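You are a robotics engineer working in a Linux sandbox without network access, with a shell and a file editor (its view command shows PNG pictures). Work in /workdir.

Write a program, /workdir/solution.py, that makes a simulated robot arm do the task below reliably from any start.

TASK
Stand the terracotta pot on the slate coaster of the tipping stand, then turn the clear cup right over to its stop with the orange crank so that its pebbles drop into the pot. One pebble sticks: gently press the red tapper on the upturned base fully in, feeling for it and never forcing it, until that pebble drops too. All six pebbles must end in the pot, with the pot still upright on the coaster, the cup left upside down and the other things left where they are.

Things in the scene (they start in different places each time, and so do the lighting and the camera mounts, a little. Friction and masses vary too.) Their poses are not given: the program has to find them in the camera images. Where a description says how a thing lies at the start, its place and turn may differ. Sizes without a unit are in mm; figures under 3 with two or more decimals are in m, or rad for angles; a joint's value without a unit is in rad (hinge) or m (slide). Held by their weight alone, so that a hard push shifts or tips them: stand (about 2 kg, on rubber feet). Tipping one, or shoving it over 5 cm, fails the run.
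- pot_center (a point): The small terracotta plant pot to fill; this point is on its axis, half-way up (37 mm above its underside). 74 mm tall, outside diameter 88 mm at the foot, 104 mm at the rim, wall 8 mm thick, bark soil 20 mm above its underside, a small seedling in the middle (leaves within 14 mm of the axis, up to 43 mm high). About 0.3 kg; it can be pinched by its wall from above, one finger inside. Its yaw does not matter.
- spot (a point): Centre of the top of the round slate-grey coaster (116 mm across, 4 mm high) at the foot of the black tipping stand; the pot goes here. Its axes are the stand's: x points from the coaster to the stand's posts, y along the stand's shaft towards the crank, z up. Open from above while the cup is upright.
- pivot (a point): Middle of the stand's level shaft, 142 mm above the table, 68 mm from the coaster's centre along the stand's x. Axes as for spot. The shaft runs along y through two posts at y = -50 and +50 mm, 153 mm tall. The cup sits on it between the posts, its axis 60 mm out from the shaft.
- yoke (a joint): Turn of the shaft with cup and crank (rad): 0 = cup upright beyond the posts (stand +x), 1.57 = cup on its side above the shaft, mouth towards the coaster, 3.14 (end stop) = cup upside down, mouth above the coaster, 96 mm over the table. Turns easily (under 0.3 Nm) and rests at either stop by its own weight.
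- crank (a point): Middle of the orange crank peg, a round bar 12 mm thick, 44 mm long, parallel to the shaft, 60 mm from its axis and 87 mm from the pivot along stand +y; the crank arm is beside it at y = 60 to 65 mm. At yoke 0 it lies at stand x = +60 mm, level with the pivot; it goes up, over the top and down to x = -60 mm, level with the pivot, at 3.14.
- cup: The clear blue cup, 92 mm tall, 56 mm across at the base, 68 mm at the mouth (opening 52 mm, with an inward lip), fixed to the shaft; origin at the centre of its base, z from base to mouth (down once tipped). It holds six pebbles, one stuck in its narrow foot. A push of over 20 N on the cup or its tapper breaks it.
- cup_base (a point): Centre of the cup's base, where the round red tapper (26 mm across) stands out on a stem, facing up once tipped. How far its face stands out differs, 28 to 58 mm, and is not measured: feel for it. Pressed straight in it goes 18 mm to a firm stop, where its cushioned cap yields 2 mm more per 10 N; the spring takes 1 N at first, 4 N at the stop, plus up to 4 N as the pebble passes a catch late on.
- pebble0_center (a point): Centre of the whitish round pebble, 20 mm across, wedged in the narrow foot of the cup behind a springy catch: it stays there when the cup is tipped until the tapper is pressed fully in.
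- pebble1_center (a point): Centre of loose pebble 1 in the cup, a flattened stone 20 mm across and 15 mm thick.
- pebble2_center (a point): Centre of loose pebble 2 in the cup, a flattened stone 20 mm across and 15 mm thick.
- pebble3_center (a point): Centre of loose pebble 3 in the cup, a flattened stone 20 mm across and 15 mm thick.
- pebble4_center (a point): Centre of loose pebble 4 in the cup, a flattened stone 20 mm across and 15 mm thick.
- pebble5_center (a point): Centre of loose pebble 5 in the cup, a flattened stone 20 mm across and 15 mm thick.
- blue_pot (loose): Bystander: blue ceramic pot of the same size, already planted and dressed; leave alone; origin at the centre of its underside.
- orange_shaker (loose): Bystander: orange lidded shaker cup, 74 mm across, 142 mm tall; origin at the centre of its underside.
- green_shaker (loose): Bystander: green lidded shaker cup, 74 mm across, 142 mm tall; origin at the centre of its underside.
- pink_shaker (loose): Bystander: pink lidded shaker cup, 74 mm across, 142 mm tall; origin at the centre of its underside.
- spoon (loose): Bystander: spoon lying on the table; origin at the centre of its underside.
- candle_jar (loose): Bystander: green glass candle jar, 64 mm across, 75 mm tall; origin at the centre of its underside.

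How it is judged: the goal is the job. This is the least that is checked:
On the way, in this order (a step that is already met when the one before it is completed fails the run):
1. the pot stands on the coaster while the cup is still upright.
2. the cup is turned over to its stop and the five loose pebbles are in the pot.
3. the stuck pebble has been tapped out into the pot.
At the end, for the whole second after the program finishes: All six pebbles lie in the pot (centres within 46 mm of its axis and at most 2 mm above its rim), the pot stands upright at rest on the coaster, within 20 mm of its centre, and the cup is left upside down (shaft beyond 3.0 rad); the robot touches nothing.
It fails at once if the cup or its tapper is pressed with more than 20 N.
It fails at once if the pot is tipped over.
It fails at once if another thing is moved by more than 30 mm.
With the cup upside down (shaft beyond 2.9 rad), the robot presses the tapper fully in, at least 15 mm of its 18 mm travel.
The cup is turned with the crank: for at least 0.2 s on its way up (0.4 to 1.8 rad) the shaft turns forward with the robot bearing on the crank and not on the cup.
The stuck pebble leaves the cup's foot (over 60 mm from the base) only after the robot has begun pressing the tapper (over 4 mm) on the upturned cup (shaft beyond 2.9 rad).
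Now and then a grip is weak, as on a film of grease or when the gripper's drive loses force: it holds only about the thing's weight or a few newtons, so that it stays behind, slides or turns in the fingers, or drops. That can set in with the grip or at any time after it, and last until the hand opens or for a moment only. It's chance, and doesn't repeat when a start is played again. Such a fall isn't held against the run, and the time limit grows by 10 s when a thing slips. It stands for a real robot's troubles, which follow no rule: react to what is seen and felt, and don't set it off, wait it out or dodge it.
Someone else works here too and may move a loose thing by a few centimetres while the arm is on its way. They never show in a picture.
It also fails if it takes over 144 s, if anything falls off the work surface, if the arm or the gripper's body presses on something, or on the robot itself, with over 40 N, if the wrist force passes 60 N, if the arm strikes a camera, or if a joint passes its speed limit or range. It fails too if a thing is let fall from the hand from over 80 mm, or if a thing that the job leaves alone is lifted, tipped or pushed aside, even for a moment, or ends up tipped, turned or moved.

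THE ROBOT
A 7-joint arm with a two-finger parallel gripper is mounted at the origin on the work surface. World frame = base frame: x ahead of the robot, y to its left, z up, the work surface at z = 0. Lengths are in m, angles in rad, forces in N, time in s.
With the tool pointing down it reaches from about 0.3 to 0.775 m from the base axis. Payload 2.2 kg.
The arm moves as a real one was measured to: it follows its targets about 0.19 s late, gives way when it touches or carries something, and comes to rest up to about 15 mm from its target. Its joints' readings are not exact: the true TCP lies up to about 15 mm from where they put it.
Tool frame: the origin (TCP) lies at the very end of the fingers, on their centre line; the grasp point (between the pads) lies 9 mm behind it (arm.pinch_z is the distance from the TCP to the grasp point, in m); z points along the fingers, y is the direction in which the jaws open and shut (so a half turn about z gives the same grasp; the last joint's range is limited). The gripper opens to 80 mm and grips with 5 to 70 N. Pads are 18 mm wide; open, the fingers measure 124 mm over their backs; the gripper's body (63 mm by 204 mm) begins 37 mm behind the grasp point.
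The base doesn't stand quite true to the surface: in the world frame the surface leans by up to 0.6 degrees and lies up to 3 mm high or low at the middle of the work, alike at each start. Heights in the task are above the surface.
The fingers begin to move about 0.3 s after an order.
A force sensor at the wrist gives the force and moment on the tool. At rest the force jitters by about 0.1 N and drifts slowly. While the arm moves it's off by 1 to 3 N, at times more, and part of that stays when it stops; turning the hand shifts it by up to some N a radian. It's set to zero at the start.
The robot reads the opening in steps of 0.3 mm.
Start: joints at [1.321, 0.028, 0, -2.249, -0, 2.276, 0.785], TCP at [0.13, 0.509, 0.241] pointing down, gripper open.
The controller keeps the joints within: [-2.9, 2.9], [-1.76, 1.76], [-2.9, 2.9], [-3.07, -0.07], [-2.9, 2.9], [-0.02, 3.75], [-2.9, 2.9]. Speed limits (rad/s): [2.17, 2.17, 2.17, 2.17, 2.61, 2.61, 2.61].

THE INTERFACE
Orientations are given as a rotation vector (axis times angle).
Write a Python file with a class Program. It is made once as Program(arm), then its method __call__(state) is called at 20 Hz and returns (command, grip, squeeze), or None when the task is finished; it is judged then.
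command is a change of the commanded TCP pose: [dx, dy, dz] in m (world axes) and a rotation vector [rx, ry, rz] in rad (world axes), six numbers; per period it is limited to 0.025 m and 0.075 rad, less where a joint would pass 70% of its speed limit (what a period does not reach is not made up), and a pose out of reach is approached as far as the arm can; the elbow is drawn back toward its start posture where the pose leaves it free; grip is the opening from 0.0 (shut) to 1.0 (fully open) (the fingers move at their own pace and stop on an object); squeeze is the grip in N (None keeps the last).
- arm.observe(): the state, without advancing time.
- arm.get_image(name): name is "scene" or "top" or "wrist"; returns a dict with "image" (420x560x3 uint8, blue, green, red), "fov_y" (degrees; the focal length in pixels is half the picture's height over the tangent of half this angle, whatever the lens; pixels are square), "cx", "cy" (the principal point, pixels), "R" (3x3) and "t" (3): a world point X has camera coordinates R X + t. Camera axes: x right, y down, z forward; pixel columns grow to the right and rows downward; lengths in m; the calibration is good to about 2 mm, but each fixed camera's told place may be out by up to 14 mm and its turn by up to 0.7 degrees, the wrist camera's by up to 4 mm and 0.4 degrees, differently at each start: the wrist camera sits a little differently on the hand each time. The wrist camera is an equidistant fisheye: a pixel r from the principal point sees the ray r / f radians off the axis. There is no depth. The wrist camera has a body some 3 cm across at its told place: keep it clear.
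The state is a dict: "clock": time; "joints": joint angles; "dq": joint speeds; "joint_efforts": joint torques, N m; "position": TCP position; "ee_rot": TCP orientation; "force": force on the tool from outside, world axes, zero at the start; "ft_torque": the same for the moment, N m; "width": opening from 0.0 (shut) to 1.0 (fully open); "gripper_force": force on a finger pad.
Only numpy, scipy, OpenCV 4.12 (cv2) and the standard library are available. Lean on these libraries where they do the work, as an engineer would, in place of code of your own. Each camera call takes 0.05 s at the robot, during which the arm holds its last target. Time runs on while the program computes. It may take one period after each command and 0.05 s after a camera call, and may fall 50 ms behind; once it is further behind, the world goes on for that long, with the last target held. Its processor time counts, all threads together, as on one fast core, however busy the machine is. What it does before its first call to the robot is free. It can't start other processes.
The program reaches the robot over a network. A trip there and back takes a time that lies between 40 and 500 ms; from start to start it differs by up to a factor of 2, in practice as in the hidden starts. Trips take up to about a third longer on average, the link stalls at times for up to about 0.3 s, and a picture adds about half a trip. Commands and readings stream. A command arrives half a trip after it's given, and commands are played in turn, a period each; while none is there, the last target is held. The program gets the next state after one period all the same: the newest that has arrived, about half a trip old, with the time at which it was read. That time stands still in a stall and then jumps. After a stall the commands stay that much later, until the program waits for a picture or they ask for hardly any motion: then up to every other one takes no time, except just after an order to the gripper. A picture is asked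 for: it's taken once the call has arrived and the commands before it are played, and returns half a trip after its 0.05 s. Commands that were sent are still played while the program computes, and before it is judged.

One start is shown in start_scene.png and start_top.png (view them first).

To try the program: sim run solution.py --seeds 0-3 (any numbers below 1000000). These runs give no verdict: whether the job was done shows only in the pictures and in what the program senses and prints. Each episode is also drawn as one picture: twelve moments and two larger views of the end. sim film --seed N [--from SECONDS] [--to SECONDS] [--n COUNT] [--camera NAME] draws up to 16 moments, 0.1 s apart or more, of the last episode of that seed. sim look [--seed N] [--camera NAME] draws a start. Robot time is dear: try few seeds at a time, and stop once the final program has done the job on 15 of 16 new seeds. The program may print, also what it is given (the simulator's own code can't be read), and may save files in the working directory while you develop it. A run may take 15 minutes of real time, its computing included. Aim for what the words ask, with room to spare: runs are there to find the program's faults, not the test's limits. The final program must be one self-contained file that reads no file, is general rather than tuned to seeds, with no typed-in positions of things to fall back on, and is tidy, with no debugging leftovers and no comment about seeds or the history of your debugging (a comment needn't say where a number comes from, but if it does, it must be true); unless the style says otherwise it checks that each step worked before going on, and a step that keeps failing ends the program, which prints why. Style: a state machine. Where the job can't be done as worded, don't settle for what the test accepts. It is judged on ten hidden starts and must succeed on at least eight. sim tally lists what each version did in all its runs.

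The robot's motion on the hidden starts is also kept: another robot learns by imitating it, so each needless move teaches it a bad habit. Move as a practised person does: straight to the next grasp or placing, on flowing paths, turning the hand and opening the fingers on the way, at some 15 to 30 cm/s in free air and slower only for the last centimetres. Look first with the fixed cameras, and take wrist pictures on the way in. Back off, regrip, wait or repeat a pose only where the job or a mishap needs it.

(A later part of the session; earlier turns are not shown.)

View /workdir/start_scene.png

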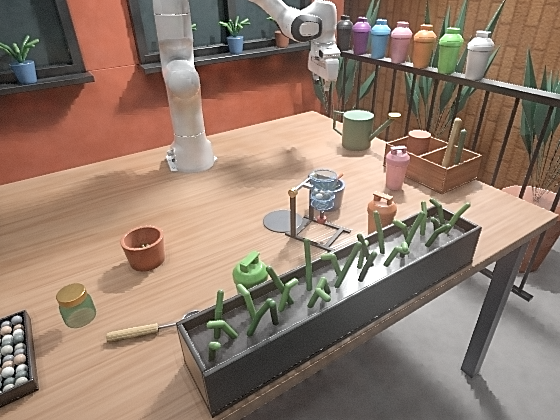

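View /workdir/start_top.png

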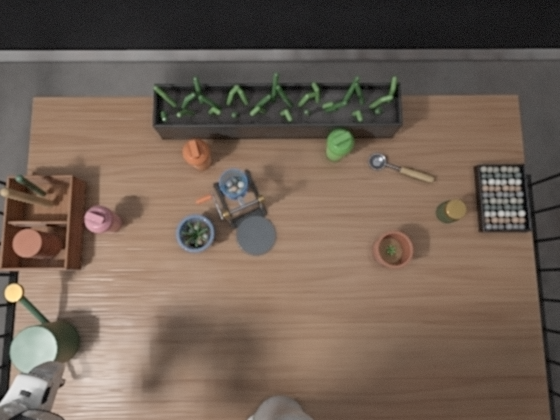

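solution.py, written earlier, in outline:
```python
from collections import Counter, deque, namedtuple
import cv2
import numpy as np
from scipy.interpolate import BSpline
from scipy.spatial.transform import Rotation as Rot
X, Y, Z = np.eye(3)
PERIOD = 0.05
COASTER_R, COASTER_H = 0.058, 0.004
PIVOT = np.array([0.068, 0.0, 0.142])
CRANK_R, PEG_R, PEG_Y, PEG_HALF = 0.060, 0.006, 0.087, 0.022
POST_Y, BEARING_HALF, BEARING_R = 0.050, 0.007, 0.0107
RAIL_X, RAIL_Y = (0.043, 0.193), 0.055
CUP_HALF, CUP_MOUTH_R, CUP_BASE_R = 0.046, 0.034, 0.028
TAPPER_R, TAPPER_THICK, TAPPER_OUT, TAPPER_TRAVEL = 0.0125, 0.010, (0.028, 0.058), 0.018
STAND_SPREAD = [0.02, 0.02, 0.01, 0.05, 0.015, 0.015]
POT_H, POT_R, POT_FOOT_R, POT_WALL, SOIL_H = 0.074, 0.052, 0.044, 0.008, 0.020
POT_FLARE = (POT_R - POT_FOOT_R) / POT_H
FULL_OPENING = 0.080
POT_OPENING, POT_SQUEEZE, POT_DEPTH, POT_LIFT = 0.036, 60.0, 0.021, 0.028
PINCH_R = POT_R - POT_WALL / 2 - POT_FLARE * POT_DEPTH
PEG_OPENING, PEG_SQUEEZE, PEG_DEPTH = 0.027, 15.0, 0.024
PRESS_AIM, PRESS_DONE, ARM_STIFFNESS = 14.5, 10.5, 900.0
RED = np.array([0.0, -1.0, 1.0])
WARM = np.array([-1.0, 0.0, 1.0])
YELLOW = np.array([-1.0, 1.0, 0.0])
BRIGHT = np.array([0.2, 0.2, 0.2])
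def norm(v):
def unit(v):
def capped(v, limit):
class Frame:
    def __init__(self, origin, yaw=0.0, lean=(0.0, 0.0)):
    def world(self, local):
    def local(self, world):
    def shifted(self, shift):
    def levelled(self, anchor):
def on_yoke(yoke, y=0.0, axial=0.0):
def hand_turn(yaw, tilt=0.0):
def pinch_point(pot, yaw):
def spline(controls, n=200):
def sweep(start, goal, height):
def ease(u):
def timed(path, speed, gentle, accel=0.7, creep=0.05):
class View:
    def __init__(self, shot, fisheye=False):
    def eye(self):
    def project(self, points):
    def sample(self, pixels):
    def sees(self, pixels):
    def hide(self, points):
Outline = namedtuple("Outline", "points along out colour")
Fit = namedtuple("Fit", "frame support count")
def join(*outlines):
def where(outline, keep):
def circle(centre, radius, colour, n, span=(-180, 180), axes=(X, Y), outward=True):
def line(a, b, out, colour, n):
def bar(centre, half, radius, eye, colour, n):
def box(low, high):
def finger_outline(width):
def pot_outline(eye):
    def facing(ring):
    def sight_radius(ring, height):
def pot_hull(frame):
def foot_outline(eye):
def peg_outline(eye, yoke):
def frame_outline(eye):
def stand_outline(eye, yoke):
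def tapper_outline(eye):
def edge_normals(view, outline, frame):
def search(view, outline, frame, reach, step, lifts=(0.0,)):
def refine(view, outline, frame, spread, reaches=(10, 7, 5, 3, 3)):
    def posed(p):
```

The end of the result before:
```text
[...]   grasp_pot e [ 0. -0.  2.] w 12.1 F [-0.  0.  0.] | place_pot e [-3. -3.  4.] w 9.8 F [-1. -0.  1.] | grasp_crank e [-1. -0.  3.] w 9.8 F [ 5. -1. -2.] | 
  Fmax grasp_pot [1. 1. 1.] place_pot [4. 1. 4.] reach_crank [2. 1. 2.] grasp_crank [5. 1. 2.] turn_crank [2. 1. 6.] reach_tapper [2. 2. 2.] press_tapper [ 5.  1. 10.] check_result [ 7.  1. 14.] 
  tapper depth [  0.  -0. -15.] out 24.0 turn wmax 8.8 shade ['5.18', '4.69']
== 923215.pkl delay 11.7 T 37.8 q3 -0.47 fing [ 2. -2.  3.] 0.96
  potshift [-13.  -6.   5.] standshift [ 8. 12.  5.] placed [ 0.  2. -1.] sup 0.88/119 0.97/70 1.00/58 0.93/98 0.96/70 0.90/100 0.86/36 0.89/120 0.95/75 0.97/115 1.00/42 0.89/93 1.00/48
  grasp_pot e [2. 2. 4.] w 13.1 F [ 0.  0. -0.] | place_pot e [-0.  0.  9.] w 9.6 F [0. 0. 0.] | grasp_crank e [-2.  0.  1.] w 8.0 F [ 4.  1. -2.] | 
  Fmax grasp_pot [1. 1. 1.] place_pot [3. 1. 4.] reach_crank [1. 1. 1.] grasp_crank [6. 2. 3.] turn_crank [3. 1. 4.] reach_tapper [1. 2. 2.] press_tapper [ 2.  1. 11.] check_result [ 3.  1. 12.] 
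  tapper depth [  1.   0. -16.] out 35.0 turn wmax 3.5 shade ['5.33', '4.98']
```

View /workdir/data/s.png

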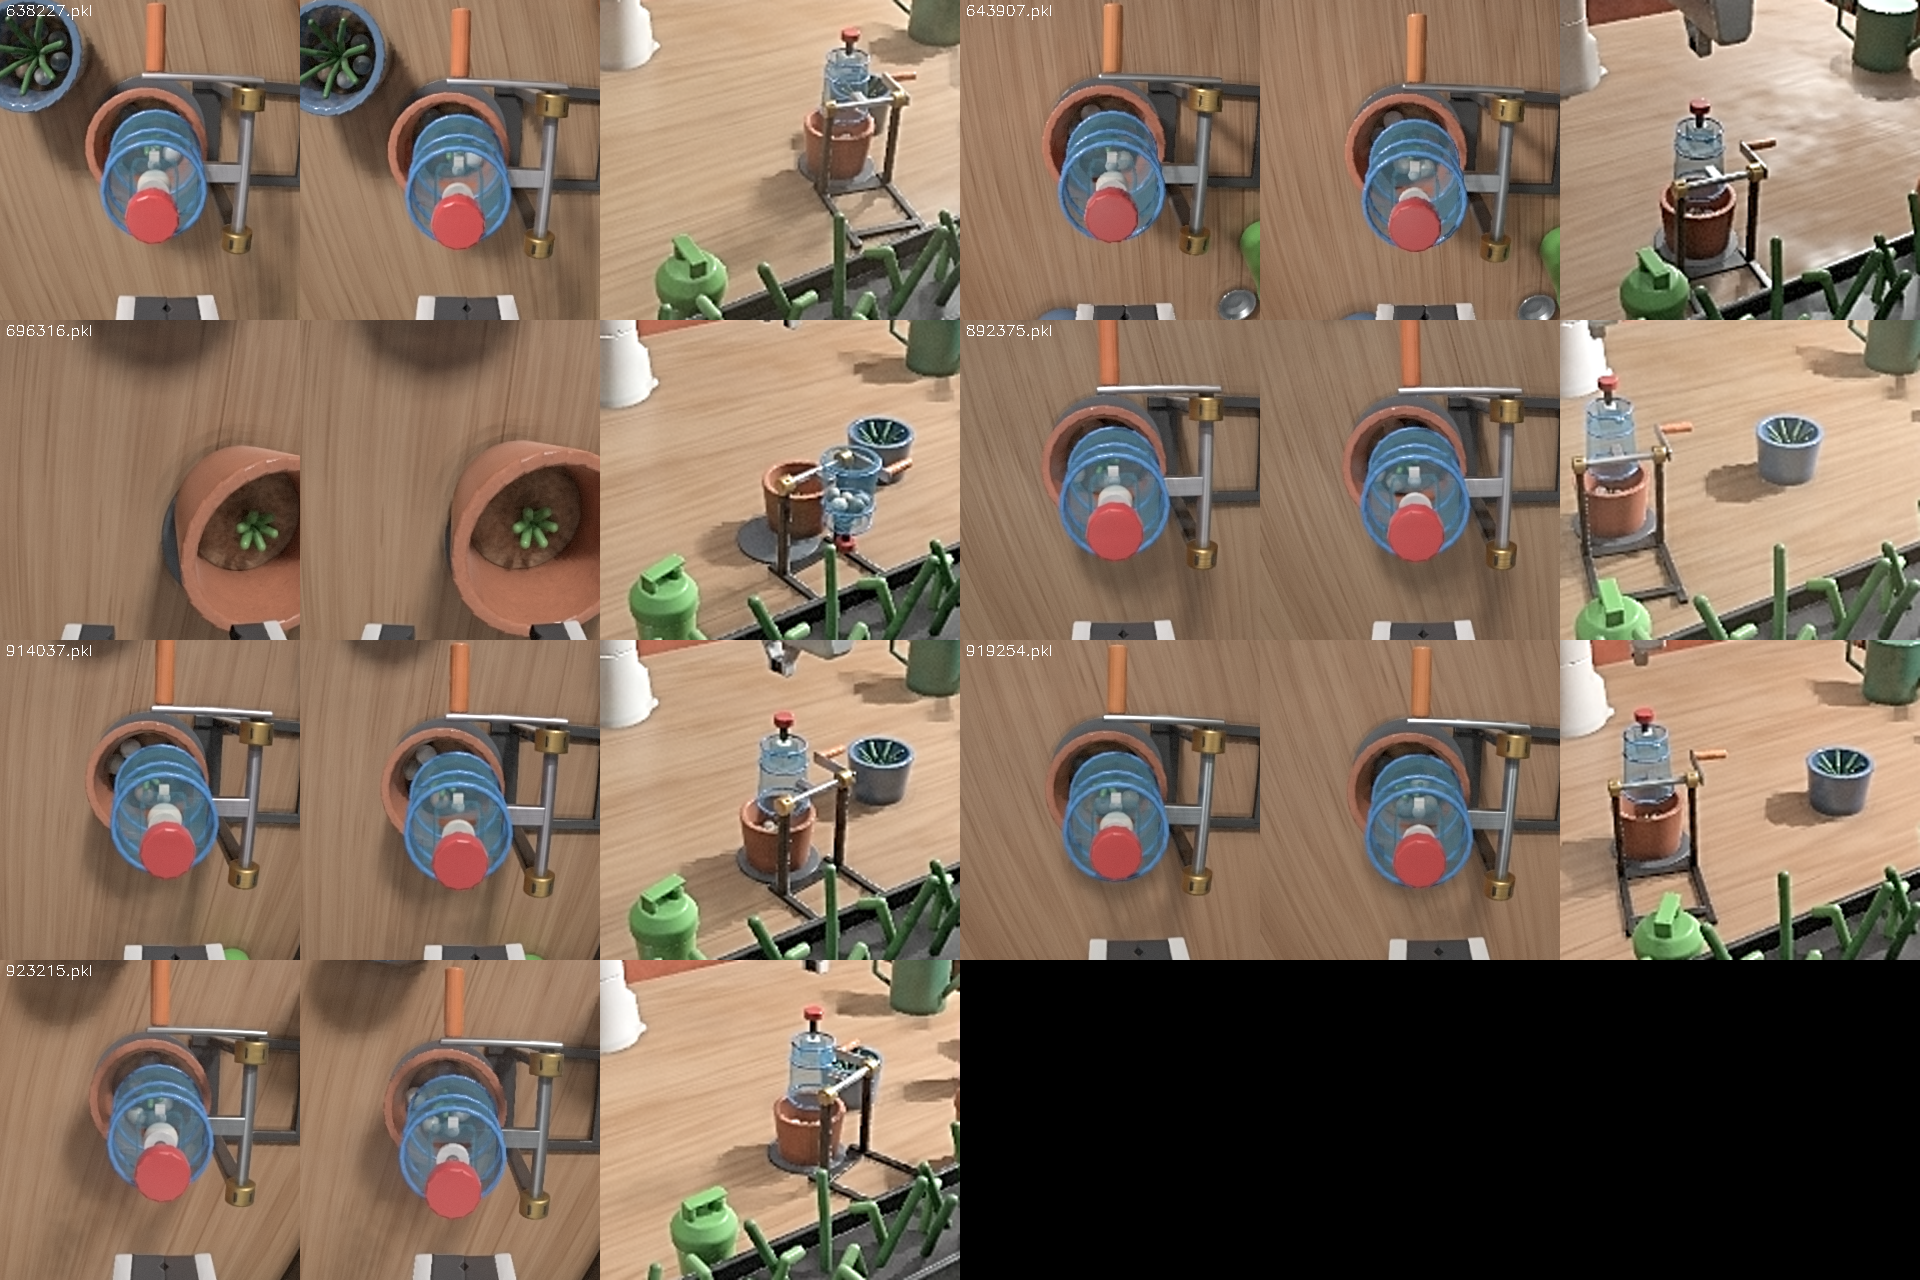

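```bash
cd /workdir; cat > dev/a12.py <<'E'
import sys; sys.path.insert(0,'/workdir')
from solution import *
import pickle,glob
np.set_printoptions(precision=1,suppress=True,linewidth=220,floatmode='fixed')
ims=[]
for fn in sorted(glob.glob('data/run_*'))[int(sys.argv[1]):]:
    L=pickle.load(open(fn,'rb')); log=L['log']; print(fn)
    for j,e in enumerate(L['ev']):
        if e[1]=='grasp_crank':
            k0=next(i for i in range(e[0],len(log)) if log[i]['width']*80<13); g=[l for l in log[e[0]:L['ev'][j+1][0]]][-1]['ref']
            for i in range(k0-3,k0+22,3): l=log[i]; print('   ',l['step'],(l['position']-g)*1e3,l['force'],'%.1f %.0f'%(l['width']*80,l['gripper_force']))
    for f in L['fits']:
        s=L['shots'][f['shot']]
        if s['step'] in('reach_tapper','check_result') and len(f['px'])>60:
            v=View(s,True); st=Frame(f['o'],f['yaw'],f['lean']); base=on_yoke(np.pi,0,-CUP_HALF)
            k=5; im=cv2.resize(s['image'],None,fx=k,fy=k,interpolation=cv2.INTER_CUBIC)
            for p in v.project(st.world([base+[x,y,0] for x in(-.004,.004) for y in (.0115,.0125,.0135)])): cv2.circle(im,tuple(((p+.5)*k-.5).round().astype(int).tolist()),1,(0,255,0),-1)
            u=v.project(st.world(base)).astype(int); ims.append(im[(u[1]-45)*k:(u[1]+15)*k,(u[0]-30)*k:(u[0]+30)*k])
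while len(ims)%6: ims.append(0*ims[0])
cv2.imwrite('data/z.png',np.vstack([np.hstack(ims[i:i+6]) for i in range(0,len(ims),6)]))
E
python3 dev/a12.py 2
```

View /workdir/data/z.png

```text
data/run_1799217638227.pkl
    grasp_crank [0.9 1.0 2.2] [ 0.1 -0.2  0.1] 22.4 0
    grasp_crank [1.0 1.5 2.6] [-8.1 -1.3  0.4] 9.8 3
    turn_crank [-0.1  2.4  0.2] [ 0.1  0.1 -0.4] 0.8 0
    turn_crank [0.4 2.2 0.4] [-0.5  0.2 -0.9] 0.5 0
    turn_crank [0.4 2.2 0.4] [-0.7  0.3 -1.0] 0.5 0
    turn_crank [0.4 2.2 0.4] [-1.0 -0.1 -1.2] 0.5 1
    turn_crank [0.4 2.2 0.7] [-0.5 -0.0 -3.3] 0.5 2
    turn_crank [0.6 2.2 4.4] [-0.4 -0.4 -4.0] 0.5 2
    turn_crank [ 0.6  2.2 10.1] [ 0.1 -1.0 -3.5] 0.5 2
data/run_1799217643907.pkl
    grasp_crank [0.6 0.2 1.9] [ 0.1  0.2 -0.3] 25.4 0
    turn_crank [1.0 0.3 2.2] [-4.7 -0.7  4.2] 9.3 13
    turn_crank [1.0 0.3 2.3] [-6.0 -0.9  3.2] 9.3 13
    turn_crank [1.0 0.3 2.3] [-5.9 -1.1  3.0] 9.3 13
    turn_crank [1.0 0.3 2.3] [-5.8 -0.8  3.2] 9.3 13
    turn_crank [0.9 0.3 2.5] [-4.0 -0.9  0.0] 9.3 14
    turn_crank [0.8 0.3 2.8] [-1.1 -1.1 -3.9] 9.3 14
    turn_crank [0.8 0.3 5.8] [-0.2 -1.2 -5.2] 9.1 14
    turn_crank [-0.6  0.4 15.0] [-0.7  0.1 -4.4] 7.8 13
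data/run_1799217696316.pkl
data/run_1799217892375.pkl
    grasp_crank [-1.6 -0.3  2.1] [-0.2  0.2 -0.2] 25.9 0
    grasp_crank [-0.9 -0.5  2.7] [-0.3 -0.3 -0.1] 11.3 0
    turn_crank [-1.0 -0.4  2.1] [-0.2  0.2 -0.3] 0.8 0
    turn_crank [-0.8 -0.5  2.0] [-0.3  0.2 -0.2] 0.5 0
    turn_crank [-0.7 -0.5  2.2] [-0.7  0.0 -0.1] 0.5 0
    turn_crank [-0.6 -0.5  2.2] [-0.6  0.2 -0.3] 0.5 0
    turn_crank [-0.6 -0.5  2.4] [-1.1 -0.0 -1.7] 0.5 1
    turn_crank [-0.6 -0.5  2.4] [-1.1 -0.0 -1.7] 0.5 1
    turn_crank [-0.5 -0.5 11.4] [-0.3 -0.5 -4.0] 0.5 2
data/run_1799217914037.pkl
    grasp_crank [-0.6 -1.7  1.8] [-0.3  0.2 -0.0] 24.1 0
    grasp_crank [ 0.1 -1.6  2.4] [ 3.3  0.9 -1.8] 11.3 2
    turn_crank [ 1.0 -1.5  2.4] [-2.0 -0.5  1.1] 9.3 13
    turn_crank [ 1.0 -1.5  2.4] [-1.8  0.0  1.6] 9.3 13
    turn_crank [ 1.0 -1.5  2.4] [-1.9 -0.2  1.6] 9.3 13
    turn_crank [ 1.0 -1.5  2.4] [-1.9 -0.3  1.7] 9.3 13
    turn_crank [ 1.0 -1.5  2.5] [-2.6 -0.6  0.8] 9.3 14
    turn_crank [ 0.9 -1.5  2.8] [ 0.4  0.2 -3.3] 9.3 14
    turn_crank [ 1.0 -1.5  5.3] [ 0.4  0.1 -5.0] 9.3 15
data/run_1799217919254.pkl
    grasp_crank [-1.6 -0.2  2.5] [-0.2  0.4 -0.1] 20.9 0
    grasp_crank [-1.0 -0.3  3.0] [ 4.7 -1.3 -1.8] 9.8 3
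    turn_crank [-0.4 -0.4  3.0] [-1.1 -0.0  1.0] 8.8 13
    turn_crank [-0.4 -0.4  3.0] [-1.3  0.3  1.2] 8.8 13
    turn_crank [-0.4 -0.4  3.0] [-1.2  0.3  1.2] 8.8 12
    turn_crank [-0.4 -0.4  3.0] [-1.1  0.2  1.2] 8.8 12
    turn_crank [-0.4 -0.4  3.0] [-1.7  0.3  1.2] 8.8 12
    turn_crank [-0.5 -0.5  3.2] [-0.2  0.2 -2.1] 8.8 13
    turn_crank [-0.4 -0.5  4.6] [ 0.9 -0.2 -4.3] 8.8 14
data/run_1799217923215.pkl
    grasp_crank [-1.4 -1.9  1.2] [ 0.4  0.2 -0.1] 24.9 0
    grasp_crank [ 1.2 -0.7  2.0] [ 4.0  0.8 -1.2] 11.6 12
    grasp_crank [ 1.4 -0.7  1.5] [-0.7  0.6  1.6] 11.3 15
    grasp_crank [ 1.4 -0.7  1.5] [-0.8  0.2  1.5] 11.3 15
    grasp_crank [ 1.4 -0.7  1.5] [-0.5  0.2  1.7] 11.3 15
    grasp_crank [ 1.4 -0.7  1.5] [-0.8  0.0  1.9] 11.3 15
    grasp_crank [ 1.4 -0.7  1.5] [-1.2  0.2  2.0] 11.3 15
    grasp_crank [ 1.4 -0.7  1.5] [-1.3 -0.0  2.0] 11.3 15
    grasp_crank [ 1.4 -0.7  1.5] [-1.3  0.2  2.1] 11.3 15
    grasp_crank [-1.9  0.3  0.5] [ 0.4 -0.1  0.1] 24.1 0
    grasp_crank [-1.7  0.4  0.6] [ 4.0  1.4 -2.4] 8.0 2
    turn_crank [-0.9  0.6 -0.5] [ 1.2  0.3 -1.4] 0.5 1
    turn_crank [-0.9  0.6 -0.6] [ 0.5  0.3 -0.5] 0.5 0
    turn_crank [-0.9  0.6 -0.6] [ 0.5  0.4 -0.3] 0.5 0
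    turn_crank [-0.9  0.6 -0.6] [ 0.4  0.0 -0.4] 0.5 0
    turn_crank [-0.9  0.6 -0.3] [ 1.3  0.1 -3.4] 0.5 2
    turn_crank [-0.7  0.6  3.1] [ 1.8  0.8 -4.0] 0.5 2
    turn_crank [-0.7  0.6  8.6] [ 1.8  0.2 -3.8] 0.5 2
```

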